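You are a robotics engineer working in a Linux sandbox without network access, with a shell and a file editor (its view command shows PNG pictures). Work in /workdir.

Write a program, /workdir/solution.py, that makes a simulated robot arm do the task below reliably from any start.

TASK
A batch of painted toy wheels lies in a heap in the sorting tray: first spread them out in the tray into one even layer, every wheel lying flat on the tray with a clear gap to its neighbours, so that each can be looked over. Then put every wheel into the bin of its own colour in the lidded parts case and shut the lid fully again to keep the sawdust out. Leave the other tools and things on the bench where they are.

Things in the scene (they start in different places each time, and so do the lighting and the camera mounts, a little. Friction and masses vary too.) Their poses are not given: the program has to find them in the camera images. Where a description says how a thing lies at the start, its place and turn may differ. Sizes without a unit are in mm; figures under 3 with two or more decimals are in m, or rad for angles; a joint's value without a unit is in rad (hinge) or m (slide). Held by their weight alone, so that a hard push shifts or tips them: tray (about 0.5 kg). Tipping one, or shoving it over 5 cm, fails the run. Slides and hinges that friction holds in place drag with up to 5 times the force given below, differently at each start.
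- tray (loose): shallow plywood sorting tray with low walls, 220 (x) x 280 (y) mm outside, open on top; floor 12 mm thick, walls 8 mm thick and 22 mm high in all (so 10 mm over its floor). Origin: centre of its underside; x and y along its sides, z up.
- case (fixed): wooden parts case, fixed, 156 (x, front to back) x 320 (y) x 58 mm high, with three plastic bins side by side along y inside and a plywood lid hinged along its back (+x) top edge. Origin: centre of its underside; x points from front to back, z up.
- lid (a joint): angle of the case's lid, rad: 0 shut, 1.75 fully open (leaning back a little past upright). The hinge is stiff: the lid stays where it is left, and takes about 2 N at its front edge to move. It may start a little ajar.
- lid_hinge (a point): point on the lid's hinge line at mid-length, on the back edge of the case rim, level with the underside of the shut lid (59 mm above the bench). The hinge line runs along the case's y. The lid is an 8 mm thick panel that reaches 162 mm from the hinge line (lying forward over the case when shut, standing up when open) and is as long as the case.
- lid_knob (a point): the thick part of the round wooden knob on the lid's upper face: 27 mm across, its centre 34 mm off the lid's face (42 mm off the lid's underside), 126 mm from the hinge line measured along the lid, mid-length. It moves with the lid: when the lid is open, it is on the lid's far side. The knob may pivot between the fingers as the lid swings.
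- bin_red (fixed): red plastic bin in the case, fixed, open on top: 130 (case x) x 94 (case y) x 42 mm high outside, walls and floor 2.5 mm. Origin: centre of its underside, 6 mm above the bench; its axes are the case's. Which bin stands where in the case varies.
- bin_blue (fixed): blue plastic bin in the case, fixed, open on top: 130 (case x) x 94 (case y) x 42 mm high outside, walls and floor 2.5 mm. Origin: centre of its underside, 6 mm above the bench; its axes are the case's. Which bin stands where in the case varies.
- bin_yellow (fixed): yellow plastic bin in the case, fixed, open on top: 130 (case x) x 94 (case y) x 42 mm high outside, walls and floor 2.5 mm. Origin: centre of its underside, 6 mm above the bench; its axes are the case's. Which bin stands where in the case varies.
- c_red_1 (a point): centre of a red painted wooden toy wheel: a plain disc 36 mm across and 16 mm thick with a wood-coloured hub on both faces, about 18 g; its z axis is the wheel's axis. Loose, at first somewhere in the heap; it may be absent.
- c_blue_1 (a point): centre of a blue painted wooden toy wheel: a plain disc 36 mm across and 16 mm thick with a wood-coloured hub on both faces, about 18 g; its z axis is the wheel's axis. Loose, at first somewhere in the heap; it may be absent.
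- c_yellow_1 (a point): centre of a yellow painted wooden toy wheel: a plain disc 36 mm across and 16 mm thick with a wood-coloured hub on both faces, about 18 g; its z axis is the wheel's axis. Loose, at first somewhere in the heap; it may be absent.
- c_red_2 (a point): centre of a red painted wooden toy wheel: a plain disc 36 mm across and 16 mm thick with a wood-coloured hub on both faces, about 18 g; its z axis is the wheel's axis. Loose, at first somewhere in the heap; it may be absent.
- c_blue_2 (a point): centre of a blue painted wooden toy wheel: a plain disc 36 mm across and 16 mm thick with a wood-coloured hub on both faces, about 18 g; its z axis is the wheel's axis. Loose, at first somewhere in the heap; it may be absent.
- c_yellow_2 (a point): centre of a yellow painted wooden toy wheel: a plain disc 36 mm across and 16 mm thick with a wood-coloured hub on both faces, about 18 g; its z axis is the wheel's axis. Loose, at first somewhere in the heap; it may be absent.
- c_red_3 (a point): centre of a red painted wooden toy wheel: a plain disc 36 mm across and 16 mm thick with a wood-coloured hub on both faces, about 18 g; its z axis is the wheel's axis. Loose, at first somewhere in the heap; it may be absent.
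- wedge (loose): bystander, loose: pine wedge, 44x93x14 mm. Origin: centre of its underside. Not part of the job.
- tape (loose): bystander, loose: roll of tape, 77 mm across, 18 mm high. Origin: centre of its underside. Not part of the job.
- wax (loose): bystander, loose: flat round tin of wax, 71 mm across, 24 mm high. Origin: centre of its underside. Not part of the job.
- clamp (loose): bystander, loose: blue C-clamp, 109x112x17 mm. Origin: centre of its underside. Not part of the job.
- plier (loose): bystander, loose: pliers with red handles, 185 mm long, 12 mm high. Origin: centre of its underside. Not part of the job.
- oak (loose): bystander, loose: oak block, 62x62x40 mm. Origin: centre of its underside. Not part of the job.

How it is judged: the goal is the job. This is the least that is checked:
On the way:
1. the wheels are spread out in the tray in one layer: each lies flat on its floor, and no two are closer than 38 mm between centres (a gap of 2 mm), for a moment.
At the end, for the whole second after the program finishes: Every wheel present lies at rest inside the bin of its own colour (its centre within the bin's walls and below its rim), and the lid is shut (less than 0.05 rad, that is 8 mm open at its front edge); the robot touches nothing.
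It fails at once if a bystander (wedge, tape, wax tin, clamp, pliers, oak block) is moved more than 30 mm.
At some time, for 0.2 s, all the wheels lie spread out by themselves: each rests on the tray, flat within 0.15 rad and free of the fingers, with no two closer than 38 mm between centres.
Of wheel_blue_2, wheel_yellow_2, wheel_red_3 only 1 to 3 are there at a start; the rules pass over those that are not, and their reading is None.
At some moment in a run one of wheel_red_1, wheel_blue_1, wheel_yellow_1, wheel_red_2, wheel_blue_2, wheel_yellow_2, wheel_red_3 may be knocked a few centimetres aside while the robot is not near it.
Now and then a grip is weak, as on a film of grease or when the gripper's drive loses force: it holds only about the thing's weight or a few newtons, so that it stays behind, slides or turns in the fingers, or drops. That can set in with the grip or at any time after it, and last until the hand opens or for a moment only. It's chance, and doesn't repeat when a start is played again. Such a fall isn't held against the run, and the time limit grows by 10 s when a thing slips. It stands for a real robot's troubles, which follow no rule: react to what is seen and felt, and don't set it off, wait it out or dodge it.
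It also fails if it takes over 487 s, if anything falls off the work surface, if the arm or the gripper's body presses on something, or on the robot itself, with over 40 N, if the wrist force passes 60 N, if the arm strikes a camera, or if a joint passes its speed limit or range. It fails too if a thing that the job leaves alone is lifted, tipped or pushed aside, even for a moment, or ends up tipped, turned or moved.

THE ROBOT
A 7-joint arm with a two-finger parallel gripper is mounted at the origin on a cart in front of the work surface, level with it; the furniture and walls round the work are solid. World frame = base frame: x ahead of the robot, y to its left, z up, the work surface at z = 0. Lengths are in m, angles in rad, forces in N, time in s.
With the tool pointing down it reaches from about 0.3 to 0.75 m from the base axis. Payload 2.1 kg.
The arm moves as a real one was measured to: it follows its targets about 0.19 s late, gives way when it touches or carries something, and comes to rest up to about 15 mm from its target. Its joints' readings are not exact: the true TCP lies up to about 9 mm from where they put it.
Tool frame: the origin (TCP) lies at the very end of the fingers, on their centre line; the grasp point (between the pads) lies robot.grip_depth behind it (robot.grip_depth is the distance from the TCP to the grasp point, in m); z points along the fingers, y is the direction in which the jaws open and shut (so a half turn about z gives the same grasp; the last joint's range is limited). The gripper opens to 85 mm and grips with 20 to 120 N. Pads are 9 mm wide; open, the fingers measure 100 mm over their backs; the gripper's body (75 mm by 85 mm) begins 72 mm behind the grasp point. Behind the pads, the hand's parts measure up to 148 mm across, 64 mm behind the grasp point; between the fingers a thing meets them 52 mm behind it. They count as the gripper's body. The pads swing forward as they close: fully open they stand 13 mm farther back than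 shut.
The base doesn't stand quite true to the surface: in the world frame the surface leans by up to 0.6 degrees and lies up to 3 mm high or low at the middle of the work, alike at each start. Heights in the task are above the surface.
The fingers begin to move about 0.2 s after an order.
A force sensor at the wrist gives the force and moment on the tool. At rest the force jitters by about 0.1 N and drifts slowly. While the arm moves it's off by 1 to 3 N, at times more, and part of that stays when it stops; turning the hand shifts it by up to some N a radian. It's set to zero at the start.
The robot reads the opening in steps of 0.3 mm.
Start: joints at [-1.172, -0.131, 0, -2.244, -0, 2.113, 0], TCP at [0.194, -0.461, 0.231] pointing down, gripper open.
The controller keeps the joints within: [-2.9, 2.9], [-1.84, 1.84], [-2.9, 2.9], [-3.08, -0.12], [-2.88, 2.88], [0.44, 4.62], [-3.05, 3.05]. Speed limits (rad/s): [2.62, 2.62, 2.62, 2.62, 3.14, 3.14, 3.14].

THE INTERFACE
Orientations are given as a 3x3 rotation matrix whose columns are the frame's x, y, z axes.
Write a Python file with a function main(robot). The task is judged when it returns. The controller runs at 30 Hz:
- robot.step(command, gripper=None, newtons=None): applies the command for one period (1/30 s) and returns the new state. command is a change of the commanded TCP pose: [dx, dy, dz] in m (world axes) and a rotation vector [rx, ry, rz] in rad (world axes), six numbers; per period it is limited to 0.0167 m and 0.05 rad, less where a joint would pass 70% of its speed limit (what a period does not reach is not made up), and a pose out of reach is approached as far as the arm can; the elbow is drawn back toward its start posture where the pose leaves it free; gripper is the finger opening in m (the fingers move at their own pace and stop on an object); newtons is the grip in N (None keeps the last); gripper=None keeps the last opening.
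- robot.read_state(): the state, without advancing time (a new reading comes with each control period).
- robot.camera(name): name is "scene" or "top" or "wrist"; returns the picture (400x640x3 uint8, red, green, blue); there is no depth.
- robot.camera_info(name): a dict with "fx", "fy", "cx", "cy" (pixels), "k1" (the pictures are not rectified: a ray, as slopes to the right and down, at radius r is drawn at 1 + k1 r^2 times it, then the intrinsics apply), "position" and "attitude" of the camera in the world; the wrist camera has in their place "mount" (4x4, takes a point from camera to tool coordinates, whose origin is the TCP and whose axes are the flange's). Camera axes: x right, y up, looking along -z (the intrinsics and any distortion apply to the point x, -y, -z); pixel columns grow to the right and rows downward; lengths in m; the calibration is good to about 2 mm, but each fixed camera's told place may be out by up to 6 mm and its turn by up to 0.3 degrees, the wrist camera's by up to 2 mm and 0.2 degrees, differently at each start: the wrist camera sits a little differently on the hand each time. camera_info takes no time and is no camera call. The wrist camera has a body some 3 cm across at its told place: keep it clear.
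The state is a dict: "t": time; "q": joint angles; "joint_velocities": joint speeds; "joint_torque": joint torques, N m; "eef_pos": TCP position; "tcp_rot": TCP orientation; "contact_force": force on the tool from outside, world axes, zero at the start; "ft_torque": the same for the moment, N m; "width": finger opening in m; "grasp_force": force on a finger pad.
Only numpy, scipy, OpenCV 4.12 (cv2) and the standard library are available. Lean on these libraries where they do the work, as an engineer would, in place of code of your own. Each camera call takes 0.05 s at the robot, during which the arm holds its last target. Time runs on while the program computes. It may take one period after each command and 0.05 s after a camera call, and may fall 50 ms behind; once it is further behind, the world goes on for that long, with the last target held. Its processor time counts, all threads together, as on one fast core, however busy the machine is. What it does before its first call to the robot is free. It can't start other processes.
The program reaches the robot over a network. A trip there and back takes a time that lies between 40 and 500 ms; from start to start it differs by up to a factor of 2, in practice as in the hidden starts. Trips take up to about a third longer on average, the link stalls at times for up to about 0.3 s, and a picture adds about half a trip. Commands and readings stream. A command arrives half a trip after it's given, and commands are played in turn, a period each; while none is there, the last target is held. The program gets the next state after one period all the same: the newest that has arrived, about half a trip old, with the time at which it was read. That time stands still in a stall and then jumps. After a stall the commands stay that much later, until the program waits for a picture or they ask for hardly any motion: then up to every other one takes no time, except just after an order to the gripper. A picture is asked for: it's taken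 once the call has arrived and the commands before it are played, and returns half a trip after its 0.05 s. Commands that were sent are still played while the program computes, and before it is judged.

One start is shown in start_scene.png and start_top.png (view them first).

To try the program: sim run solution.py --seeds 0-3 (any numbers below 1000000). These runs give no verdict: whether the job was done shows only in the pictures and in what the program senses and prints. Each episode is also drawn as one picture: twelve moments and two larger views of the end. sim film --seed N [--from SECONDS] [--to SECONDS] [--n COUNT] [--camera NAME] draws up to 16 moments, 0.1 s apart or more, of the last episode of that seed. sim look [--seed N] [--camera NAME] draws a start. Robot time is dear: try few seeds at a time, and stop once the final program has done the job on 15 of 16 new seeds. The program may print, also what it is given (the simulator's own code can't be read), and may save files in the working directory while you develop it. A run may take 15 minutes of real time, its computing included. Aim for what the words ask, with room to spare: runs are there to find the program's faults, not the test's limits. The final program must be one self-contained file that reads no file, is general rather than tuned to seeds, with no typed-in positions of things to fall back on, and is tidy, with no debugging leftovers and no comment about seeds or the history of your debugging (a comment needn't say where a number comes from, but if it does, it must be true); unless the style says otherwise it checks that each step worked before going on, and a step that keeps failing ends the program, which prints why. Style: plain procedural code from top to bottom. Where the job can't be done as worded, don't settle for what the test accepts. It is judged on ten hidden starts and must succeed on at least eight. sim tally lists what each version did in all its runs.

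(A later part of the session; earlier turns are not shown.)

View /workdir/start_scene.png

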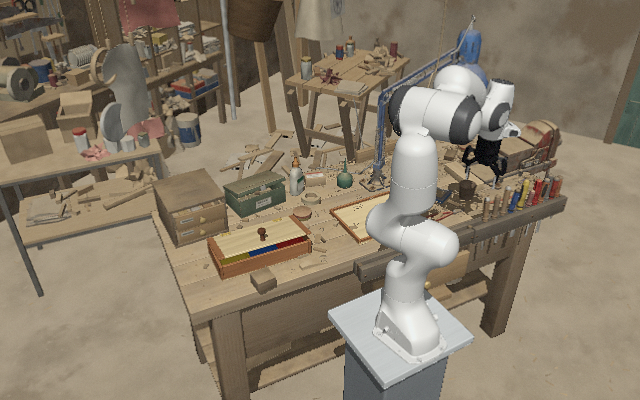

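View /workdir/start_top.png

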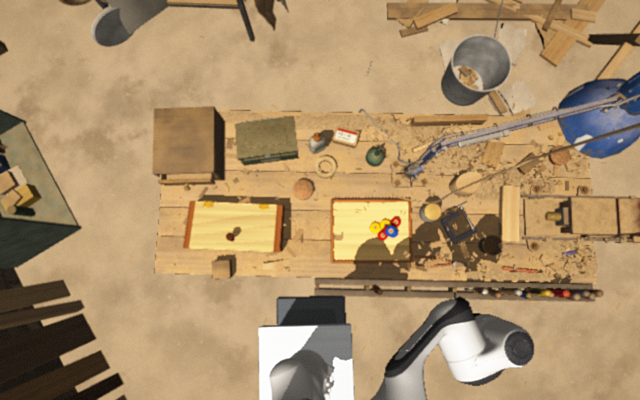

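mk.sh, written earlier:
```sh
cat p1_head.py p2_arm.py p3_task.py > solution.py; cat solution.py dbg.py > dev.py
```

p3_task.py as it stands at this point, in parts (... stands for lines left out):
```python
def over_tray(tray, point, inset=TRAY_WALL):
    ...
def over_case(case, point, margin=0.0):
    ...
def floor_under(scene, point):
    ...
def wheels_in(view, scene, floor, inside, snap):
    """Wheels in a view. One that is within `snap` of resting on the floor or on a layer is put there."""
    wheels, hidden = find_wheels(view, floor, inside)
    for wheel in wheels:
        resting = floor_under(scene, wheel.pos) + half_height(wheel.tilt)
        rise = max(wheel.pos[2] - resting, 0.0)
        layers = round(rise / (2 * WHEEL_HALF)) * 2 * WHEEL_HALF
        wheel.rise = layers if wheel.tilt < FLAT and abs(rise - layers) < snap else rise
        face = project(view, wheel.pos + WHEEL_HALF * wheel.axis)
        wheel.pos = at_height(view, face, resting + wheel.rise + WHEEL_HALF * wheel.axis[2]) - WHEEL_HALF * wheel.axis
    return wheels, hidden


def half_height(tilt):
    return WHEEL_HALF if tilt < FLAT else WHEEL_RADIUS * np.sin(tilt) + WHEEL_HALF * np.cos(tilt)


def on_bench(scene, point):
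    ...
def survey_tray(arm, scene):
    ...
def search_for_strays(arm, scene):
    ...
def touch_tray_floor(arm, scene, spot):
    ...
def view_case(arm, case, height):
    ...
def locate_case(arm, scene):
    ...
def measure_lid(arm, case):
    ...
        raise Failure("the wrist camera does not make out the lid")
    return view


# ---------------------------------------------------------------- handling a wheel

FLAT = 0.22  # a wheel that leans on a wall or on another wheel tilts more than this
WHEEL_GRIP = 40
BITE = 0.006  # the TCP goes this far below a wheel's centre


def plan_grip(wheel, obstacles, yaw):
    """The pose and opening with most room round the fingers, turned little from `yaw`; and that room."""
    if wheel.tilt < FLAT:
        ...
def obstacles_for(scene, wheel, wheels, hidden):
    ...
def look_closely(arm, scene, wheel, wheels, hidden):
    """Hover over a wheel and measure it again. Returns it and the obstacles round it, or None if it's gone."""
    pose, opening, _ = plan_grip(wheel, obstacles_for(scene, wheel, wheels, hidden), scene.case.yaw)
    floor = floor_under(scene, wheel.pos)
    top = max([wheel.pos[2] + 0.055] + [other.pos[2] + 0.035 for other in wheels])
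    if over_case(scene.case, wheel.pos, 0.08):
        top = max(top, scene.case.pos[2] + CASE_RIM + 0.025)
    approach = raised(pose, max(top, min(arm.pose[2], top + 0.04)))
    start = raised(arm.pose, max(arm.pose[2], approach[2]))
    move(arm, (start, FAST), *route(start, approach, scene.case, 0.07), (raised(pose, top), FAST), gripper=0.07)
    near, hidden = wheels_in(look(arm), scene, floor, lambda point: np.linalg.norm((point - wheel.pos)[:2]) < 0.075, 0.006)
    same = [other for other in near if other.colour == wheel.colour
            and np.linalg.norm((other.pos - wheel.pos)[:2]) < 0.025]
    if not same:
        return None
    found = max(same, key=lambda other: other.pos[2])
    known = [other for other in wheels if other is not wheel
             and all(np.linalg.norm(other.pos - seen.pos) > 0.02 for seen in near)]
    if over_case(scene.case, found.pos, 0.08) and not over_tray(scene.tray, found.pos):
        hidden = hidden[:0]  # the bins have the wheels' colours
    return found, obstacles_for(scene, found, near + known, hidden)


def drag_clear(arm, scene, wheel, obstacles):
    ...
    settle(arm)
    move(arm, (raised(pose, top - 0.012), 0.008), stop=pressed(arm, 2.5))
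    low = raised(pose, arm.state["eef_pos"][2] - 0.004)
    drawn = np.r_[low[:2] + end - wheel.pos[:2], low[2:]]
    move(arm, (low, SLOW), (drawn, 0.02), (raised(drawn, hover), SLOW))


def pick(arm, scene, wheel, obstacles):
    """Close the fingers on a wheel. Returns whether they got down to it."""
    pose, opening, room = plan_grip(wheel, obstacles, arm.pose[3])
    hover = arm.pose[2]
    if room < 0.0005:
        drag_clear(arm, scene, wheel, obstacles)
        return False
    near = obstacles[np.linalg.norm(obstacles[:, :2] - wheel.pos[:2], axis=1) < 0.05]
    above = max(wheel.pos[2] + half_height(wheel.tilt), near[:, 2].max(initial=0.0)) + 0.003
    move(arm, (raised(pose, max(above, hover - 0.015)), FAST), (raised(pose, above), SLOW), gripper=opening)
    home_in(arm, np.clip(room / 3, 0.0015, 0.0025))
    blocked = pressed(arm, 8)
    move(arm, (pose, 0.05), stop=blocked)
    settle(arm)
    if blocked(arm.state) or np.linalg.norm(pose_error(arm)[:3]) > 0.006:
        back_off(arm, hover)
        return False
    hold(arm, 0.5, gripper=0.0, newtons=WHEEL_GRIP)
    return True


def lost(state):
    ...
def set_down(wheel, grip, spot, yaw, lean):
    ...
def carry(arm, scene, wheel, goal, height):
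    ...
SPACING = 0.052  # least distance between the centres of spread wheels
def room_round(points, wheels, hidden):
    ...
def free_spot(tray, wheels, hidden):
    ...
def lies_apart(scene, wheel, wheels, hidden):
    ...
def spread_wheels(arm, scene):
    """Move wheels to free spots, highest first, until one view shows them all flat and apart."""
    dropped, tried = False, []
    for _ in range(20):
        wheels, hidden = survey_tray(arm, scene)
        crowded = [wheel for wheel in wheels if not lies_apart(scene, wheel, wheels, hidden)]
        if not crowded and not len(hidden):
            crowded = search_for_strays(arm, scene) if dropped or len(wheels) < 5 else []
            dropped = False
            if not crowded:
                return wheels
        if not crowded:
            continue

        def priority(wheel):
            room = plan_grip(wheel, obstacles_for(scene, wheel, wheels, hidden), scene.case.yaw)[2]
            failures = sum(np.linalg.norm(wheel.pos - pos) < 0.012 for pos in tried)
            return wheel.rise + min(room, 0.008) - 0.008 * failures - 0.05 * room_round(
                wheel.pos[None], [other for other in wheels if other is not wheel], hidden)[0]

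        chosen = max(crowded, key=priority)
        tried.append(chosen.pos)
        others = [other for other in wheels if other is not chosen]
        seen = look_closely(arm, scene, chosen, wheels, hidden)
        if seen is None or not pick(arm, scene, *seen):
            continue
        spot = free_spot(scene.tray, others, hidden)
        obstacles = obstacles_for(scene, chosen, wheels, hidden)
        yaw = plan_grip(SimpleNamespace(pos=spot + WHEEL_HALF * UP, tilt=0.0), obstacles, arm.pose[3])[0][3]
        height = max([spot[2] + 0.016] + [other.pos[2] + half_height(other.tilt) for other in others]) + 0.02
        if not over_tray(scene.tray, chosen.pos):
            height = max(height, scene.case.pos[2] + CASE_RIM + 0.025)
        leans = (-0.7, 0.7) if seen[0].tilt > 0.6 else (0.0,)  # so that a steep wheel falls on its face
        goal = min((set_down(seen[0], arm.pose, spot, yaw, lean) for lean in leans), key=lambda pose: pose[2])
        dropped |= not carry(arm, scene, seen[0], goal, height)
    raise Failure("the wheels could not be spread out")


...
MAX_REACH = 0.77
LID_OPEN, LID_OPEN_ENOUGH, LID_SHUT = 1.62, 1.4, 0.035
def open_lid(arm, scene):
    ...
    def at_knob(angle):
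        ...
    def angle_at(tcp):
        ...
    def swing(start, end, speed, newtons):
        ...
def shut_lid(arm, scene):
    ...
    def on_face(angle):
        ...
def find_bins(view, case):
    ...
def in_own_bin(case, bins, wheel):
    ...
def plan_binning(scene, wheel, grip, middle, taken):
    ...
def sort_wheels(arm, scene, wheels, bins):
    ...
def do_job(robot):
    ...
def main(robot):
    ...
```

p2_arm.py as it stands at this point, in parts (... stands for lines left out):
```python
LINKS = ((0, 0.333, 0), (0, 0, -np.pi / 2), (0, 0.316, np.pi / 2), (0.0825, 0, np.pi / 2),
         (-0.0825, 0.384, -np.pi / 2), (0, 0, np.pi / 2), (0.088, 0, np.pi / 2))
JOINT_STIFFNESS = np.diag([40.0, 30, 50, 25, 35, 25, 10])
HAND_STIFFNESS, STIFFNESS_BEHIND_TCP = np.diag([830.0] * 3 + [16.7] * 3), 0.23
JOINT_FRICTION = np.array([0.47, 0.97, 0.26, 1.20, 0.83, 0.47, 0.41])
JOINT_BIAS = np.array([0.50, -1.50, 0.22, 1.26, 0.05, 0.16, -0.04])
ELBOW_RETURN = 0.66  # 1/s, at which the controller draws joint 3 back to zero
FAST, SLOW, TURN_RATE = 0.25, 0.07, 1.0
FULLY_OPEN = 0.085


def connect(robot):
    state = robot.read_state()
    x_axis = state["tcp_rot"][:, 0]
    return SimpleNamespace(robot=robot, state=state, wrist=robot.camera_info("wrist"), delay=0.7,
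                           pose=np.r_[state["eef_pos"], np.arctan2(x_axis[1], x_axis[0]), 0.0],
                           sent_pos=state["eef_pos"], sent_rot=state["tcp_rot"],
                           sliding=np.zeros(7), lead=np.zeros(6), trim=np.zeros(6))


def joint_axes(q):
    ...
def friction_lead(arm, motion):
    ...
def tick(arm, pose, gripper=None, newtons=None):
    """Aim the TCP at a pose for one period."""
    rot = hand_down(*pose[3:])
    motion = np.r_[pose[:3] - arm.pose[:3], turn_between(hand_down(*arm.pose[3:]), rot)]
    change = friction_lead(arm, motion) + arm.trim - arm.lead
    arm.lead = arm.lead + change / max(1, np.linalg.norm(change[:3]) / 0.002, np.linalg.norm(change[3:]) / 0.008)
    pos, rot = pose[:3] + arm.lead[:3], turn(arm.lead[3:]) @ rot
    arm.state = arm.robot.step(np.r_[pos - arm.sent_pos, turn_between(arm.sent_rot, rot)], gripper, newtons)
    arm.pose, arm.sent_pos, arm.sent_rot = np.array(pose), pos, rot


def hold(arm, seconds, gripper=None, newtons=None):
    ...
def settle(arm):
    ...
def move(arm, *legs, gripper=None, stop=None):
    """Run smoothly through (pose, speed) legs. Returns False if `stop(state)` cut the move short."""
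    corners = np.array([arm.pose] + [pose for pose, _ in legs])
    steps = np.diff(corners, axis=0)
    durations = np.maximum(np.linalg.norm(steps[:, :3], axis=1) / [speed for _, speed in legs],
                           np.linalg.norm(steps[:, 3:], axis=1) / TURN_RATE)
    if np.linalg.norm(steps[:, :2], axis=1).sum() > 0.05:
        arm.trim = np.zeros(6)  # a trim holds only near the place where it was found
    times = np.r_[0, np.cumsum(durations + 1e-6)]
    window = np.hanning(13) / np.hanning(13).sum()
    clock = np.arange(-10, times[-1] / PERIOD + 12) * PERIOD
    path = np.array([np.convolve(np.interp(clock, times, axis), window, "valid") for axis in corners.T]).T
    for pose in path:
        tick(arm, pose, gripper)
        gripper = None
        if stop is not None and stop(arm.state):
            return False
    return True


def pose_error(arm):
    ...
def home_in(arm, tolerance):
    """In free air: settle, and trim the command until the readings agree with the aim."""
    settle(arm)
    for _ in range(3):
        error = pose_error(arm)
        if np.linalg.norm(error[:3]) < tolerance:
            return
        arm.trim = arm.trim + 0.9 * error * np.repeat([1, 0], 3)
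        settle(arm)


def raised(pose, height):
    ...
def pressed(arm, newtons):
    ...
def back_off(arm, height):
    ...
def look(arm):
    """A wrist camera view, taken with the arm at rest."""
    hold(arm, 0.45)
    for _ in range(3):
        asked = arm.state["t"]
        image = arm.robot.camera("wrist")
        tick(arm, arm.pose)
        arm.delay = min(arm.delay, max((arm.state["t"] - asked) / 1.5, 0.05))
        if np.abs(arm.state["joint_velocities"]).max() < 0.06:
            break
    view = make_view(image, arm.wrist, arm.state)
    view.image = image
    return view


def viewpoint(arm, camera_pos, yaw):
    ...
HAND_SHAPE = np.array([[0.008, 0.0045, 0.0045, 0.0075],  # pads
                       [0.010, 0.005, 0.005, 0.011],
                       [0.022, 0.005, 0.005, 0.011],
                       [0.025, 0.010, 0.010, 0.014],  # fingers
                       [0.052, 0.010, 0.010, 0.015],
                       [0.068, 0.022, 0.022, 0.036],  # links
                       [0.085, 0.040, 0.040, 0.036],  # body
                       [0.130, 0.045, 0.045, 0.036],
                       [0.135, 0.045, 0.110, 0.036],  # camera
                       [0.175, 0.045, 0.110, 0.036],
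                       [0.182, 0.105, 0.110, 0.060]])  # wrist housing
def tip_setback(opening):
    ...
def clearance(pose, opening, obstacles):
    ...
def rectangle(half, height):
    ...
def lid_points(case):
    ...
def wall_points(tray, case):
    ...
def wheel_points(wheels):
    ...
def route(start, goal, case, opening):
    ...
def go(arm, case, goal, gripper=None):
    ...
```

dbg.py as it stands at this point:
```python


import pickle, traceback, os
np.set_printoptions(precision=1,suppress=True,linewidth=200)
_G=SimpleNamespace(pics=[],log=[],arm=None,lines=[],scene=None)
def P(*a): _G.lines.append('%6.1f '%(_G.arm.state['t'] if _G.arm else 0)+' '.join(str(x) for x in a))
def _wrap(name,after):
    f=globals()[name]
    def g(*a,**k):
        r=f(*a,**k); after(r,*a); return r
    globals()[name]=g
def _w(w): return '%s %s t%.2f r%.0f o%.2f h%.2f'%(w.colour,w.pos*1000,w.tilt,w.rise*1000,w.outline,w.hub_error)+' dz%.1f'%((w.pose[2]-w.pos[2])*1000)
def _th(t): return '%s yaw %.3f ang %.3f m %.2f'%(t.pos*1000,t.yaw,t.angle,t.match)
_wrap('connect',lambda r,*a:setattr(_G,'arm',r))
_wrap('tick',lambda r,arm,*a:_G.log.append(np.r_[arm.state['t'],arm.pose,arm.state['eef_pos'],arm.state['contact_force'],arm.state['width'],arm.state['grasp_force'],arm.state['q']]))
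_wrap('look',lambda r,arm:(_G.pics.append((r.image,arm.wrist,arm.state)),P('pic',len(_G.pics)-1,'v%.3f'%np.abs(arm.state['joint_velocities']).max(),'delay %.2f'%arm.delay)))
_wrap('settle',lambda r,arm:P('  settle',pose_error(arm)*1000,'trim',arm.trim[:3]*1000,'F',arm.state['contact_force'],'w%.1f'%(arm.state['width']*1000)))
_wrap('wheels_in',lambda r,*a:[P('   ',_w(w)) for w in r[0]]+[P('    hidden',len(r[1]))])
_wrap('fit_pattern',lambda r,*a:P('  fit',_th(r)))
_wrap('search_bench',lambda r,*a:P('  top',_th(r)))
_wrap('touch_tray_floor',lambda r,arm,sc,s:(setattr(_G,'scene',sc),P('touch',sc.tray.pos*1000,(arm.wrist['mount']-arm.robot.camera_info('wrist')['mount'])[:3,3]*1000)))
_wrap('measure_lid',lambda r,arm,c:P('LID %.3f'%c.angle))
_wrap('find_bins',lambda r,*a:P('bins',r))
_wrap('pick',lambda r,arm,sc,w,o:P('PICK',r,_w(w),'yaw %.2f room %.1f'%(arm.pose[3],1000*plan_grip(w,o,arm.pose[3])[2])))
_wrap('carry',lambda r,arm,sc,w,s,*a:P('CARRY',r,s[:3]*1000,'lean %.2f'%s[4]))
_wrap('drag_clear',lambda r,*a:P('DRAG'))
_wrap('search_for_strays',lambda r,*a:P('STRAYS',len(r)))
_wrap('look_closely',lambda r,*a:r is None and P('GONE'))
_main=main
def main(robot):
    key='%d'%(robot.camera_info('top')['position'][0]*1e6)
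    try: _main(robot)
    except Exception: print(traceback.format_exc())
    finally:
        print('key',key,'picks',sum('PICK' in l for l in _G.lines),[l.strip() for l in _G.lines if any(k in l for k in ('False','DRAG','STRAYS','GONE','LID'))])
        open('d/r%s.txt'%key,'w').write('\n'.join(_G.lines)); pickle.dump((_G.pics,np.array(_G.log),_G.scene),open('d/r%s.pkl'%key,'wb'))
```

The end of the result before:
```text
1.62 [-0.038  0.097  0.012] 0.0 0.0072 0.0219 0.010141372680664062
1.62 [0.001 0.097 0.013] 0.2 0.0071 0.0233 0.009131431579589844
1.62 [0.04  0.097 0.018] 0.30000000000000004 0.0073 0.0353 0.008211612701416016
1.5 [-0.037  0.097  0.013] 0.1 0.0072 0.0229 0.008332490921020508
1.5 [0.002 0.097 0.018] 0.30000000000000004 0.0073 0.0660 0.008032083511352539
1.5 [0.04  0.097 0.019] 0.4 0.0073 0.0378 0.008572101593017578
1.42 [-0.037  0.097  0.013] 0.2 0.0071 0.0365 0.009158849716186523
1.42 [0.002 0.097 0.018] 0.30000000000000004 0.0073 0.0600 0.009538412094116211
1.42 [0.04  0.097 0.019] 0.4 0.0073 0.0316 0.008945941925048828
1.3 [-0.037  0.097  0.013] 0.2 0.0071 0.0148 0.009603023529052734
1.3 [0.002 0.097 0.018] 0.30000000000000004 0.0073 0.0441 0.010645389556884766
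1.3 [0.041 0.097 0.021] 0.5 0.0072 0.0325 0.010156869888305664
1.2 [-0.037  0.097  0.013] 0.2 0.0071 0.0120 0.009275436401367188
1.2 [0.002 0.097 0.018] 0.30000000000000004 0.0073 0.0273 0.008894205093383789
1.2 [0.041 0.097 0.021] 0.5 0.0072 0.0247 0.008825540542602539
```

```bash
cd /workdir; python3 - <<'E'
s=open('p3_task.py').read()
s=s.replace("""    for wheel in wheels:
        resting = floor_under""","""    for wheel in wheels:
        face = project(view, wheel.pos + WHEEL_HALF * wheel.axis)
        if wheel.tilt < FLAT:
            wheel.tilt, wheel.axis = 0.0, UP
        resting = floor_under""").replace("""        face = project(view, wheel.pos + WHEEL_HALF * wheel.axis)
        wheel.pos =""","""        wheel.pos =""").replace("return WHEEL_HALF if tilt < FLAT else WHEEL_RADIUS","return WHEEL_RADIUS")
s=s.replace("""        leans = (-0.7, 0.7) if seen[0].tilt > 0.6 else (0.0,)  # so that a steep wheel falls on its face
        goal = min((set_down(seen[0], arm.pose, spot, yaw, lean) for lean in leans), key=lambda pose: pose[2])
        dropped |= not carry(arm, scene, seen[0], goal, height)""","""        dropped |= not carry(arm, scene, seen[0], set_down(seen[0], arm.pose, spot, yaw, 0.0), height)""")
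s=s.replace('''def pick(arm''','''def topple(arm, scene, wheel):
    """Push over a wheel that stands on its tread, toward the middle of the tray."""
    way = np.r_[wheel.axis[:2], 0.0] / np.linalg.norm(wheel.axis[:2])
    way *= np.copysign(1, way @ (scene.tray.pos - wheel.pos))
    yaw = (np.arctan2(way[1], way[0]) + np.pi / 2) % np.pi - np.pi / 2
    start, end = (np.r_[wheel.pos + 0.011 * UP + offset * way, yaw, 0.0] for offset in (-0.022, 0.012))
    hover = arm.pose[2]
    move(arm, (raised(start, hover), FAST), gripper=0.0)
    move(arm, (start, SLOW), (end, 0.03), (raised(end, hover), SLOW), stop=pressed(arm, 10))


def pick(arm''')
s=s.replace('''    """Close the fingers on a wheel. Returns whether they got down to it."""
    pose, opening, room = plan_grip(wheel, obstacles, arm.pose[3])
    hover = arm.pose[2]
''','''    """Close the fingers on a wheel, or else get it ready for another try. Returns whether they closed on it."""
    pose, opening, room = plan_grip(wheel, obstacles, arm.pose[3])
    hover = arm.pose[2]
    if wheel.tilt > ON_EDGE and over_tray(scene.tray, wheel.pos):
        topple(arm, scene, wheel)
        return False
''').replace("WHEEL_GRIP = 40","ON_EDGE = 1.2\nWHEEL_GRIP = 40")
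open('p3_task.py','w').write(s)
E
cat >> dbg.py <<'E'
_wrap('topple',lambda r,*a:P('TOPPLE DRAG'))
E
cat > inj.py <<'E'

_I=SimpleNamespace(n=0,ns=0,trig=None,left=0,plan=PLAN,knob=0,stand=False)
_tick=tick
def tick(arm,pose,gripper=None,newtons=None):
    if _I.trig and _I.trig(arm,pose):
        _I.trig=None;_I.left=9;gripper=0.06;P('INJECT False')
    elif _I.left:
        _I.left-=1
        if not _I.left: gripper=0.0
    _tick(arm,pose,gripper,newtons)
_carry=carry
def carry(arm,scene,wheel,goal,height):
    if over_case(scene.case,goal[:3]):
        _I.ns+=1;y=to_local(scene.case,goal[:3])[1];k=_I.plan.get('bin')
        if k and y>-.05: 
            _I.plan['bin']=None;_I.trig=lambda a,p:to_local(scene.case,p[:3])[1]>k
        elif _I.ns>=3 and _I.plan.get('gap'):
            g=_I.plan.pop('gap');_I.trig=lambda a,p:to_local(scene.case,p[:3])[1]>g
    else:
        _I.n+=1
        if _I.n==_I.plan.get('spread'): _I.trig=lambda a,p:p[2]>height-.003
        if _I.stand:
            _I.stand=False;goal=np.r_[goal[:2],scene.tray.pos[2]+.012+.016,0,-.72];height+=.03
    return _carry(arm,scene,wheel,goal,height)
_pg=plan_grip;_pick=pick
def pick(arm,scene,wheel,obs):
    global plan_grip
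    if _I.plan.pop('stand',0):
        _I.stand=True;plan_grip=lambda w,o,y:(np.r_[w.pos+.004*hand_down(0,.62)[:,2],0,.62],.056,.01)
    r=_pick(arm,scene,wheel,obs);plan_grip=_pg;return r
_ol=open_lid
def open_lid(arm,scene):
    k=_I.plan.get('knob')
    if k:_I.trig=lambda a,p:a.state['grasp_force']>30 and to_local(scene.case,p[:3])[0]>k
    return _ol(arm,scene)
E
sh mk.sh; (cat dev.py; echo "PLAN=dict(spread=2,knob=0.03,bin=-0.12,gap=-0.27)"; cat inj.py) > injA.py; (cat dev.py; echo "PLAN=dict(stand=1,knob=0.085,bin=-0.145)"; cat inj.py) > injB.py; sim run injA.py --seeds 10; sim run injB.py --seeds 18
```

```text
seed 10: ran (329.97 s, 4.26 s of it while the program computed)
  peaks (forces smoothed over 0.04 s; joint_speed as a share of its limit): {'wrist_N': 22.9, 'joint_speed': 0.51}
  printed:
    A red wheel slipped from the fingers; looking for it again.
    7 wheels lie spread out in the tray.
    The lid stayed at 0.71 rad; gripping its knob again.
    A red wheel slipped from the fingers; looking for it again.
    A red wheel slipped from the fingers; looking for it again.
    The wheels are sorted and the lid is shut.
    key 384499 picks 16 ['38.6 INJECT False', '41.6 CARRY False [ 424.6 -128.    23.5] lean 0.00', '117.5 STRAYS 0', '126.8 INJECT False', '132.0 LID 0.715', '144.6 LID 1.595', '154.5 INJECT False', '159.8 CARRY False [469.1 333.9  20.4] lean 0.00', '191.2 INJECT False', '192.7 CARRY False [508.3 333.3  24. ] lean 0.20', '292.6 STRAYS 1', '328.4 LID -0.020']
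seed 10 drawn, picture: /workdir/pics/film_10_10.png
1 run
seed 18: ran (364.38 s, 6.14 s of it while the program computed)
  peaks (forces smoothed over 0.04 s; joint_speed as a share of its limit): {'wrist_N': 12.81, 'joint_speed': 0.7}
  printed:
    5 wheels lie spread out in the tray.
    The lid stayed at 1.12 rad; gripping its knob again.
    Stopped: the wheels could not all be put into their bins.
    key 366459 picks 26 ['42.5 PICK False red [ 481.2 -214.5   24.6] t0.00 r0 o0.90 h0.20 dz1.1 yaw 1.44 room 9.2', '53.0 PICK False blue [ 494.5 -248.9   24.6] t0.00 r0 o1.00 h0.18 dz1.1 yaw -0.65 room 9.3', '62.6 PICK False red [ 456.6 -242.6   24.6] t0.00 r0 o0.95 h0.17 dz1.1 yaw 0.39 room 8.9', '70.2 TOPPLE DRAG', '70.2 PICK False red [ 395.2 -153.8   35.6] t1.55 r1 o1.00 h0.00 dz0.0 yaw -0.01 room 10.0', '80.7 PICK False red [ 481.1 -214.6   24.6] t0.00 r0 o0.90 h0.20 dz1.0 yaw 1.44 room 9.2', '91.3 PICK False blue [ 494.5 -248.9   24.6] t0.00 r0 o1.00 h0.19 dz1.2 yaw -0.65 room 9.3', '101.0 PICK False red [ 456.6 -242.5   24.6] t0.00 r0 o0.95 h0.17 dz1.4 yaw 0.39 room 8.9', '111.2 PICK False red [ 481.1 -214.6   24.6] t0.00 r0 o0.90 h0.18 dz0.9 yaw 1.44 room 9.2', '122.2 PICK False blue [ 494.5 -248.9   24.6] t0.00 r0 o1.00 h0.20 dz1.0 yaw -0.65 room 9.3', '131.8 PICK False red [ 456.6 -242.5   24.6] t0.00 r0 o0.95 h0.17 dz1.2 yaw 0.39 room 8.9', '142.1 PICK False red [ 481.1 -214.6   24.6] t0.00 r0 o0.85 h0.22 dz1.0 yaw 1.44 room 9.2', '152.5 PICK False blue [ 494.5 -248.9   24.6] t0.00 r0 o1.00 h0.17 dz1.1 yaw -0.65 room 9.3', '177.7 PICK False blue [ 506.9 -251.5   24.6] t0.00 r0 o1.00 h0.16 dz1.5 yaw -0.26 room 10.0', '208.1 INJECT False', '212.3 LID 1.120', '226.2 LID 1.610', '234.6 PICK False blue [ 511.1 -153.4   24.6] t0.00 r0 o1.00 h0.17 dz1.5 yaw 0.79 room 10.0', '248.2 PICK False blue [ 511.5 -152.6   24.6] t0.00 r0 o1.00 h0.18 dz1.6 yaw 0.92 room 10.0', '261.7 PICK False blue [ 512.1 -152.8   24.6] t0.00 r0 o1.00 h0.17 dz2.0 yaw -0.79 room 10.0',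 '275.2 PICK False blue [ 512.1 -152.8   24.6] t0.00 r0 o1.00 h0.18 dz1.9 yaw -0.79 room 10.0', '288.8 PICK False blue [ 511.5 -152.6   24.6] t0.00 r0 o1.00 h0.18 dz1.6 yaw 0.92 room 10.0', '302.4 PICK False blue [ 512.1 -152.8   24.6] t0.00 r0 o1.00 h0.15 dz1.9 yaw -0.79 room 10.0', '316.1 PICK False blue [ 512.2 -152.3   24.6] t0.00 r0 o1.00 h0.16 dz1.8 yaw -0.79 room 10.0', '329.8 PICK False blue [ 512.1 -152.8   24.6] t0.00 r0 o1.00 h0.16 dz1.9 yaw -0.79 room 10.0', '343.5 PICK False blue [ 511.6 -152.6   24.6] t0.00 r0 o1.00 h0.17 dz1.5 yaw 0.92 room 10.0', '357.0 PICK False blue [ 511.5 -152.6   24.6] t0.00 r0 o1.00 h0.20 dz1.6 yaw 0.92 room 10.0']
seed 18 drawn, picture: /workdir/pics/film_11_18.png
1 run
```

```bash
cd /workdir; grep -v '^.\{6\}     [rbyh]' d/r366459.txt | cut -c1-140 | grep -v fit| head -60; echo; sed -n '/191.2 INJ/,$p' d/r384499.txt | grep -v settle | cut -c1-120; grep -B3 -A14 '159.8 CARRY' d/r384499.txt
```

View /workdir/pics/film_10_10.png

```text
   0.0   top [ 463. -233.    0.] yaw 0.030 ang 0.000 m 0.82
   0.0   top [511. 172.   0.] yaw 0.030 ang 0.000 m 0.61
   3.7 pic 0 v0.031 delay 0.47
   6.6   settle [ 2.9 -0.4  0.2  2.3  0.9  0.7] trim [0. 0. 0.] F [ 0.5 -0.7  0.1] w0.0
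  10.0 pic 1 v0.005 delay 0.30
  10.0 touch [ 466.6 -249.8    4.6] [-4.1 -0.1  0. ]
  13.2 pic 2 v0.028 delay 0.30
  14.8 pic 3 v0.020 delay 0.30
  17.9 pic 4 v0.013 delay 0.30
  20.1 pic 5 v0.010 delay 0.30
  22.3   settle [ -2.3   1.2  -5.5  -3.4 -98.1  -9.2] trim [0. 0. 0.] F [ 0.4 -0.4 -0.1] w56.1
  23.0   settle [ -0.8   0.1  -2.3  -4.2 -95.6  -8.6] trim [-2.1  1.  -4.9] F [ 0.5 -0.7 -0.3] w56.1
  24.2   settle [ -0.9  -0.7  -1.   -4.9 -96.5  -9.7] trim [-2.1  1.  -4.9] F [ 0.7 -0.9  0.2] w56.1
  24.7 PICK True red [ 473.4 -256.8   40.6] t0.00 r16 o0.90 h0.15 dz1.5 yaw 0.00 room 10.0
  27.7   settle [-11.9   6.7   3.8 -15.3  28.2   4.4] trim [0. 0. 0.] F [ 0.1 -0.7  0.1] w33.3
  28.4   settle [ -9.7   6.2   4.2 -15.6  24.3   4.7] trim [-10.7   6.    3.4] F [-0.3 -0.3  0.3] w33.3
  29.1   settle [  0.5  -0.3  -1.2 -15.   16.6   2.8] trim [-19.4  11.6   7.2] F [ 0.3 -0.5  0.1] w33.3
  30.7   settle [ 10.2  -2.8  -7.7 -15.7  15.    2.8] trim [-19.4  11.6   7.2] F [-0.1 -0.7  0.2] w33.3
  31.8 CARRY True [ 396.2 -158.6   32.6] lean -0.72
  34.0 pic 6 v0.002 delay 0.30
  37.0 pic 7 v0.001 delay 0.29
  38.5   settle [ -7.3   6.3  -1.4 -11.  -12.   -5.7] trim [0. 0. 0.] F [ 1.1 -0.6  0.1] w56.1
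  39.1   settle [ -5.    2.9   1.6 -11.2 -14.   -7.2] trim [-6.5  5.7 -1.3] F [ 0.9 -0.3 -0.4] w56.1
  39.8   settle [ -1.5   0.8   3.5 -11.2 -16.   -7.8] trim [-11.1   8.3   0.2] F [ 1.1 -0.8  0.1] w56.1
  40.4   settle [ -0.7   0.5   0.5  -8.9 -12.9  -8.2] trim [-12.4   9.    3.4] F [ 1.1 -0.9 -0.1] w56.1
  41.7   settle [  4.3  -1.5  -6.4  -7.8 -12.9  -7.8] trim [-12.4   9.    3.4] F [ 1.  -1.   0.1] w56.1
  42.5 PICK False red [ 481.2 -214.5   24.6] t0.00 r0 o0.90 h0.20 dz1.1 yaw 1.44 room 9.2
  45.2 pic 8 v0.004 delay 0.29
  47.5 pic 9 v0.008 delay 0.29
  49.0   settle [-7.5  5.9 -1.4 -9.7 15.4 -8.6] trim [0. 0. 0.] F [ 0.1 -0.5  0.3] w56.1
  49.6   settle [ -4.6   3.2   2.3 -11.4  14.   -6.9] trim [-6.8  5.3 -1.2] F [ 0.1 -0.7  0.2] w56.1
  50.2   settle [-1.7  2.2  3.2 -7.4 10.3 -6.4] trim [-11.    8.2   0.8] F [-0.2 -0.6 -0. ] w56.1
  50.9   settle [-0.2  0.2  0.5 -6.7 12.1 -6.6] trim [-12.5  10.2   3.7] F [ 0.  -0.4  0. ] w56.1
  52.2   settle [ 4.1 -3.5 -6.6 -9.2 15.2 -6.4] trim [-12.5  10.2   3.7] F [-0.1 -0.6  0.2] w56.1
  53.0 PICK False blue [ 494.5 -248.9   24.6] t0.00 r0 o1.00 h0.18 dz1.1 yaw -0.65 room 9.3
  55.0 pic 10 v0.007 delay 0.29
  57.2 pic 11 v0.002 delay 0.29
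  58.6   settle [ -7.9   5.9  -1.7 -18.8   3.1  -6.5] trim [0. 0. 0.] F [ 0.1 -0.9  0.1] w56.1
  59.3   settle [ -4.6   2.9   2.  -19.7   1.   -8.6] trim [-7.1  5.3 -1.5] F [ 0.1 -0.7  0. ] w56.1
  59.9   settle [ -1.8   1.1   3.2 -20.2  -0.5  -9. ] trim [-11.2   7.9   0.3] F [ 0.1 -0.8  0.2] w56.1
  60.5   settle [ -0.5   0.3   0.3 -18.3   2.2  -9.5] trim [-12.9   8.8   3.2] F [ 0.1 -1.   0.2] w56.1
  61.8   settle [  4.2  -2.   -6.3 -17.4   2.8  -9. ] trim [-12.9   8.8   3.2] F [ 0.2 -1.1  0. ] w56.1
  62.6 PICK False red [ 456.6 -242.6   24.6] t0.00 r0 o0.95 h0.17 dz1.1 yaw 0.39 room 8.9
  64.5 pic 12 v0.009 delay 0.29
  67.0 pic 13 v0.001 delay 0.29
  70.2 TOPPLE DRAG
  70.2 PICK False red [ 395.2 -153.8   35.6] t1.55 r1 o1.00 h0.00 dz0.0 yaw -0.01 room 10.0
  72.3 pic 14 v0.007 delay 0.29
  75.3 pic 15 v0.002 delay 0.29
  76.8   settle [ -7.1   6.8  -1.5  -9.9 -12.5  -5.1] trim [0. 0. 0.] F [ 0.9 -0.8  0.1] w56.1
  77.4   settle [ -4.8   2.6   2.  -10.4 -14.5 -10.7] trim [-6.4  6.1 -1.3] F [ 1.1 -1.2  0. ] w56.1
  78.0   settle [ -1.9   1.    3.2 -10.5 -16.  -11.5] trim [-10.7   8.4   0.5] F [ 0.7 -0.6 -0. ] w56.1
  78.6   settle [ -0.6   0.2   0.5  -8.6 -13.8 -12.2] trim [-12.4   9.3   3.4] F [ 0.9 -0.9  0.1] w56.1
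  79.9   settle [  4.5  -1.3  -6.3  -6.  -13.7 -12.2] trim [-12.4   9.3   3.4] F [ 1.  -0.7  0.1] w56.1
  80.7 PICK False red [ 481.1 -214.6   24.6] t0.00 r0 o0.90 h0.20 dz1.0 yaw 1.44 room 9.2
  83.5 pic 16 v0.002 delay 0.29
  85.9 pic 17 v0.002 delay 0.29
  87.4   settle [-7.6  5.9 -1.4 -9.7 15.4 -8.6] trim [0. 0. 0.] F [ 0.1 -0.4  0.1] w56.1
  88.0   settle [ -4.9   3.5   1.9 -11.2  14.3  -7. ] trim [-6.8  5.4 -1.2] F [-0.1 -0.3  0. ] w56.1
  88.6   settle [-1.1  1.6  3.4 -7.4 10.3 -6.4] trim [-11.2   8.5   0.5] F [-0.3 -0.4  0.3] w56.1

 191.2 INJECT False
 192.7 CARRY False [508.3 333.3  24. ] lean 0.20
 195.0 pic 32 v0.012 delay 0.37
 195.0     red [472.3 327.4  24.4] t0.00 r0 o0.25 h0.15 dz7.1
 195.0     hidden 4826
 198.5 pic 33 v0.018 delay 0.37
 198.5   fit [ 495.7 -213.1    4.2] yaw 0.099 ang 0.000 m 0.98
 198.5     red [ 560.8 -239.2   27.5] t0.00 r0 o1.00 h0.10 dz1.2
 198.5     blue [ 565.4 -305.    27.5] t0.00 r0 o1.00 h0.12 dz-0.4
 198.5     blue [ 438.  -253.9   27.5] t0.00 r0 o1.00 h0.09 dz-1.1
 198.5     yellow [ 501.  -212.2   27.5] t0.00 r0 o1.00 h0.10 dz-3.5
 198.5     yellow [ 442.9 -313.6   27.5] t0.00 r0 o1.00 h0.11 dz0.0
 198.5     hidden 125
 200.7 pic 34 v0.007 delay 0.37
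 200.7     red [ 561.6 -233.9   27.5] t0.00 r0 o1.00 h0.19 dz-2.5
 200.7     blue [ 438.4 -248.7   27.5] t0.00 r0 o1.00 h0.18 dz-3.8
 200.7     yellow [ 501.3 -207.    27.5] t0.00 r0 o1.00 h0.18 dz-2.7
 200.7     hidden 0
 204.2 PICK True yellow [ 501.3 -207.    27.5] t0.00 r0 o1.00 h0.18 dz-2.7 yaw -0.02 room 10.0
 214.3 CARRY True [470.6 430.9  20.4] lean 0.00
 218.5 pic 35 v0.027 delay 0.37
 218.5     red [ 560.9 -235.3   27.5] t0.00 r0 o1.00 h0.20 dz-3.2
 218.5     blue [ 565.8 -300.9   27.5] t0.00 r0 o0.95 h0.17 dz-1.9
 218.5     hidden 0
 221.9 PICK True red [ 560.9 -235.3   27.5] t0.00 r0 o1.00 h0.20 dz-3.2 yaw 0.00 room 10.0
 231.0 CARRY True [508.3 333.3  24. ] lean 0.20
 234.9 pic 36 v0.031 delay 0.37
 234.9     blue [ 437.6 -248.    27.5] t0.00 r0 o1.00 h0.18 dz-4.4
 234.9     hidden 262
 240.4 PICK True blue [ 437.6 -248.    27.5] t0.00 r0 o1.00 h0.18 dz-4.4 yaw -0.65 room 10.0
 250.4 CARRY True [467.6 236.9  20.4] lean 0.00
 254.3 pic 37 v0.011 delay 0.37
 254.3     blue [ 565.3 -304.5   27.5] t0.00 r0 o1.00 h0.18 dz-2.4
 254.3     hidden 0
 257.7 PICK True blue [ 565.3 -304.5   27.5] t0.00 r0 o1.00 h0.18 dz-2.4 yaw 1.05 room 9.8
 267.1 CARRY True [506.8 236.3  24. ] lean 0.20
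 270.9 pic 38 v0.030 delay 0.37
 270.9     yellow [ 440.6 -313.9   27.5] t0.00 r0 o1.00 h0.17 dz-4.9
 270.9     hidden 0
 274.3 PICK True yellow [ 440.6 -313.9   27.5] t0.00 r0 o1.00 h0.17 dz-4.9 yaw 0.92 room 8.3
 284.3 CARRY True [509.8 430.3  24. ] lean 0.20
 286.7 pic 39 v0.007 delay 0.37
 286.7     red [514.  323.2  24.4] t0.00 r0 o0.00 h0.06 dz2.1
 286.7     red [472.  327.1  24.4] t0.00 r0 o0.25 h0.08 dz7.4
 286.7     blue [515.  228.7  24.4] t0.00 r0 o0.00 h0.06 dz5.2
 286.7     blue [475.5 231.6  24.4] t0.00 r0 o0.15 h0.05 dz2.3
 286.7     yellow [520.9 420.8  24.4] t0.00 r0 o0.00 h0.10 dz-3.2
 286.7     yellow [478.4 426.5  24.4] t0.00 r0 o0.00 h0.11 dz1.5
 286.7     hidden 4117
 290.3 pic 40 v0.021 delay 0.37
 290.3   fit [ 495.5 -213.2    4. ] yaw 0.096 ang 0.000 m 0.98
 290.3     hidden 113
 292.6 pic 41 v0.018 delay 0.37
 292.6     red [452.4  86.7  15.5] t0.00 r0 o1.00 h0.09 dz-11.0
 292.6     hidden 43
 292.6 STRAYS 1
 295.7 pic 42 v0.019 delay 0.37
 295.7     red [458.3 101.5  15.5] t0.00 r0 o1.00 h0.19 dz-2.9
 295.7     hidden 0
 300.6 PICK True red [458.3 101.5  15.5] t0.00 r0 o1.00 h0.19 dz-2.9 yaw -0.02 room 10.0
 307.0 CARRY True [546.3 332.7  40. ] lean 0.20
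 309.3 pic 43 v0.011 delay 0.37
 309.3     red [553.9 325.4  24.4] t0.00 r0 o0.00 h0.08 dz7.7
 309.3     red [513.7 323.8  40.4] t0.00 r16 o0.00 h0.07 dz-7.7
 309.3     red [473.3 327.6  40.4] t0.00 r16 o0.25 h0.13 dz-6.0
 309.3     blue [515.3 228.8  24.4] t0.00 r0 o0.00 h0.07 dz4.7
 309.3     blue [475.8 231.6  24.4] t0.00 r0 o0.15 h0.06 dz3.2
 309.3     yellow [521.  421.   24.4] t0.00 r0 o0.00 h0.12 dz-0.3
 309.3     yellow [478.5 426.7  24.4] t0.00 r0 o0.00 h0.13 dz-2.5
 309.3     hidden 3994
 312.9 pic 44 v0.024 delay 0.37
 312.9   fit [ 495.5 -213.     4. ] yaw 0.100 ang 0.000 m 0.98
 312.9     hidden 17
 328.4 pic 45 v0.001 delay 0.37
 328.4 LID -0.020
 157.9   settle [ 3.1  2.5  1.9  1.2 -3.   0.2] trim [0. 0. 0.] F [ 0.3 -0.8  0.6] w0.0
 158.6   settle [ 0.2  0.2 -0.8 -2.5  2.5  0.3] trim [2.8 2.2 1.7] F [ 0.3 -0.8  0.4] w0.0
 159.3   settle [ 0.1  0.1 -0.7 -2.5  2.4  0.2] trim [2.8 2.2 1.7] F [ 0.3 -0.8  0.3] w0.0
 159.8 CARRY False [469.1 333.9  20.4] lean 0.00
 162.1 pic 28 v0.007 delay 0.37
 162.1     red [488.3 260.6  24.4] t0.00 r0 o0.85 h0.12 dz-2.7
 162.1     hidden 4836
 165.7 pic 29 v0.018 delay 0.37
 165.7   fit [ 495.5 -213.2    3.8] yaw 0.100 ang 0.000 m 0.98
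 165.7     red [ 560.5 -239.5   27.5] t0.00 r0 o1.00 h0.08 dz0.4
 165.7     red [ 422.8 -135.8   27.5] t0.00 r0 o1.00 h0.12 dz-7.1
 165.7     blue [ 565.  -305.3   27.5] t0.00 r0 o1.00 h0.10 dz-0.4
 165.7     blue [ 437.7 -254.1   27.5] t0.00 r0 o1.00 h0.08 dz-1.2
 165.7     yellow [ 500.7 -212.4   27.5] t0.00 r0 o1.00 h0.11 dz-3.9
 165.7     yellow [ 442.5 -313.9   27.5] t0.00 r0 o1.00 h0.11 dz-0.1
 165.7     hidden 16
 169.5 pic 30 v0.012 delay 0.37
 169.5     red [487.7 268.6  24.4] t0.00 r0 o0.70 h0.17 dz-0.1
```

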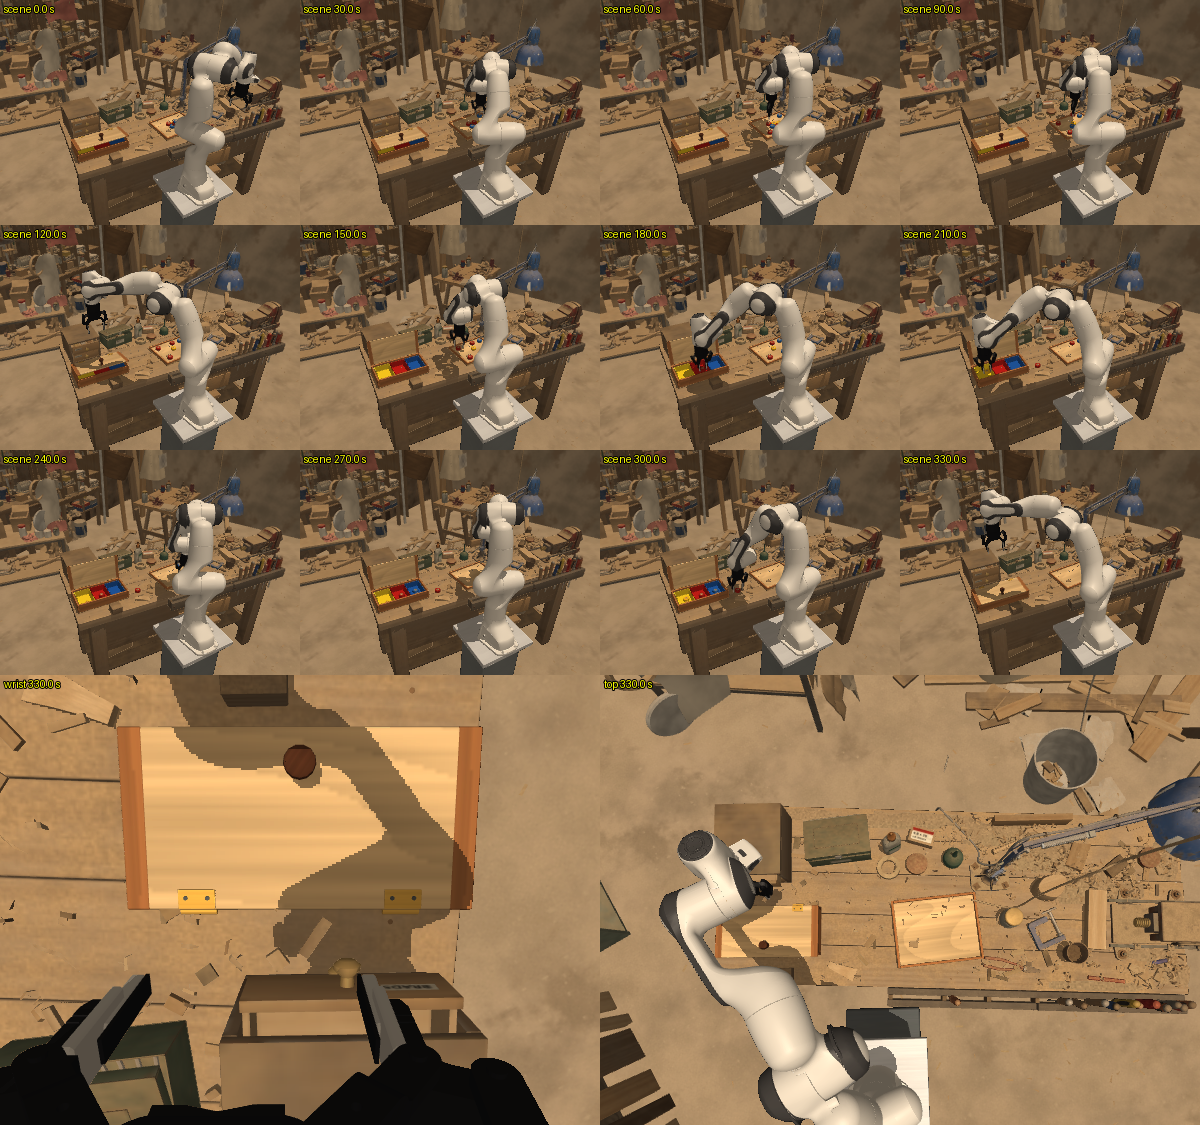

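```bash
cd /workdir; cat > t11.py <<'E'
import numpy as np,pickle,sys
np.set_printoptions(precision=2,suppress=True,linewidth=200)
for k in sys.argv[1:]:
    L=pickle.load(open('d/r%s.pkl'%k,'rb'))[1];v=np.abs(L[3:,14:]-L[:-3,14:])/np.maximum(L[3:,:1]-L[:-3,:1],.08)/[2.62,2.62,2.62,2.62,3.14,3.14,3.14];m=v.max(1)
    for _ in range(4):
        i=m.argmax();print(k,'%.1f'%L[i,0],v[i],L[i,6:9],L[i,1:6]);m[max(i-40,0):i+40]=0
E
python3 t11.py 378805 384499 366459 392833
```

```text
378805 112.2 [0.1  0.03 0.05 0.01 0.39 0.06 0.65] [0.5  0.13 0.1 ] [ 0.51  0.19  0.08 -0.07  0.3 ]
378805 119.6 [0.18 0.   0.01 0.02 0.3  0.05 0.58] [0.52 0.16 0.1 ] [0.56 0.04 0.1  0.26 0.13]
378805 229.2 [0.03 0.35 0.01 0.5  0.03 0.23 0.03] [0.53 0.24 0.28] [ 0.6   0.27  0.29 -0.07 -0.12]
378805 127.2 [0.11 0.01 0.06 0.01 0.25 0.03 0.47] [0.49 0.13 0.1 ] [ 0.51  0.29  0.09 -0.06  0.3 ]
384499 168.4 [0.12 0.15 0.02 0.05 0.12 0.07 0.5 ] [0.48 0.2  0.16] [ 0.49  0.26  0.09 -1.57  0.  ]
384499 327.4 [0.04 0.35 0.01 0.5  0.03 0.22 0.04] [0.51 0.29 0.28] [ 0.57  0.31  0.29 -0.02 -0.12]
384499 110.8 [0.07 0.31 0.   0.45 0.   0.13 0.05] [ 0.57 -0.21  0.33] [ 0.63 -0.21  0.33  0.1  -0.12]
384499 260.7 [0.17 0.   0.02 0.   0.15 0.01 0.44] [0.51 0.15 0.1 ] [ 0.51  0.24  0.08 -0.02  0.2 ]
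366459 25.9 [0.07 0.06 0.09 0.01 0.7  0.17 0.66] [ 0.48 -0.25  0.09] [ 0.44 -0.21  0.08  0.   -0.03]
366459 21.4 [0.08 0.01 0.12 0.05 0.7  0.1  0.64] [ 0.48 -0.25  0.08] [ 0.48 -0.26  0.06  0.    0.62]
366459 187.2 [0.18 0.06 0.   0.07 0.   0.   0.42] [ 0.53 -0.23  0.05] [ 0.52 -0.15  0.04 -0.65  0.  ]
366459 65.7 [0.02 0.21 0.01 0.42 0.03 0.21 0.03] [ 0.49 -0.23  0.18] [ 0.4  -0.16  0.13 -0.02 -0.01]
392833 282.9 [0.02 0.35 0.01 0.5  0.03 0.2  0.03] [0.5  0.26 0.29] [ 0.57  0.28  0.29 -0.02 -0.12]
392833 28.6 [0.07 0.11 0.09 0.14 0.   0.02 0.44] [ 0.43 -0.11  0.07] [ 0.4  -0.04  0.06 -0.79  0.  ]
392833 42.4 [0.14 0.03 0.03 0.04 0.   0.02 0.44] [ 0.49 -0.13  0.06] [ 0.53 -0.05  0.05 -0.79  0.  ]
392833 142.8 [0.17 0.06 0.   0.08 0.17 0.01 0.41] [0.49 0.25 0.1 ] [ 0.49  0.39  0.1  -0.    0.29]
```

```bash
cd /workdir; python3 - <<'E'
s=open('p2_arm.py').read()
s=s.replace("FAST, SLOW, TURN_RATE = 0.25, 0.07, 1.0","FAST, SLOW = 0.25, 0.07\nTURN_RATES = np.array([0.9, 0.35])  # of yaw and lean; they keep the wrist joints under the controller's speed cap")
s=s.replace("np.linalg.norm(steps[:, 3:], axis=1) / TURN_RATE)","np.linalg.norm(steps[:, 3:] / TURN_RATES, axis=1))")
s=s.replace("trim=np.zeros(6))","trim=np.zeros(6), missed=np.zeros(6))").replace("+ arm.trim - arm.lead","+ arm.trim + arm.missed - arm.lead")
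s=s.replace("""    view = make_view(image, arm.wrist, arm.state)
""","""    error = pose_error(arm)
    if np.linalg.norm(error[:3]) > 0.006 or np.linalg.norm(error[3:]) > 0.035:
        arm.missed = arm.missed + 0.8 * error  # more than friction explains: the controller dropped some motion
    view = make_view(image, arm.wrist, arm.state)
""")
open('p2_arm.py','w').write(s)
s=open('p3_task.py').read()
s=s.replace("[:2]) < 0.025]","[:2]) < 0.035]").replace("found = max(same, key=lambda other: other.pos[2])","found = min(same, key=lambda other: np.linalg.norm(other.pos - wheel.pos))")
open('p3_task.py','w').write(s)
s=open('dbg.py').read()
s=s.replace("'delay %.2f'%arm.delay","'delay %.2f'%arm.delay,pose_error(arm)*1000,'missed',arm.missed*1000")
open('dbg.py','w').write(s)
E
sh mk.sh; (cat dev.py; echo "PLAN=dict(stand=1,knob=0.085,bin=-0.16)"; cat inj.py) > injB.py; sim run injB.py --seeds 18; sim run dev.py --seeds 100-102
```

```text
seed 18: ran (223.27 s, 3.57 s of it while the program computed)
  peaks (forces smoothed over 0.04 s; joint_speed as a share of its limit): {'wrist_N': 21.69, 'joint_speed': 0.47}
  printed:
    5 wheels lie spread out in the tray.
    The lid stayed at 1.04 rad; gripping its knob again.
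    A red wheel slipped from the fingers; looking for it again.
    The wheels are sorted and the lid is shut.
    key 366459 picks 11 ['70.3 TOPPLE DRAG', '70.3 PICK False red [ 407.6 -157.2   37.2] t1.56 r3 o1.00 h0.33 dz0.0 yaw -0.01 room 10.0', '77.8 TOPPLE DRAG', '77.8 PICK False red [ 426.4 -157.2   36.4] t1.56 r2 o1.00 h0.36 dz0.0 yaw -0.02 room 10.0', '91.7 INJECT False', '95.9 LID 1.040', '108.0 LID 1.605', '115.6 INJECT False', '117.4 CARRY False [473.3 260.8  20.7] lean 0.00', '221.7 LID -0.015']
seed 18 drawn, picture: /workdir/pics/film_12_18.png
1 run
seed 100: ran (110.43 s, 6.1 s of it while the program computed)
  peaks (forces smoothed over 0.04 s; joint_speed as a share of its limit): {'wrist_N': 8.33, 'joint_speed': 0.41}
  printed:
    Stopped: the wheels could not be spread out.
    key 364465 picks 5 ['48.1 GONE']
seed 101: ran (229.71 s, 3.67 s of it while the program computed)
  peaks (forces smoothed over 0.04 s; joint_speed as a share of its limit): {'wrist_N': 25.31, 'joint_speed': 0.52}
  printed:
    6 wheels lie spread out in the tray.
    The wheels are sorted and the lid is shut.
    key 375886 picks 11 ['108.3 LID 1.585', '228.0 LID -0.010']
seed 102: ran (187.42 s, 3.23 s of it while the program computed)
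  peaks (forces smoothed over 0.04 s; joint_speed as a share of its limit): {'wrist_N': 22.54, 'joint_speed': 0.53}
  printed:
    5 wheels lie spread out in the tray.
    The wheels are sorted and the lid is shut.
    key 401816 picks 9 ['92.8 LID 1.495', '185.8 LID -0.020']
seed 100 drawn, picture: /workdir/pics/film_15_100.png
seed 101 drawn, picture: /workdir/pics/film_15_101.png
seed 102 drawn, picture: /workdir/pics/film_15_102.png
3 run
```

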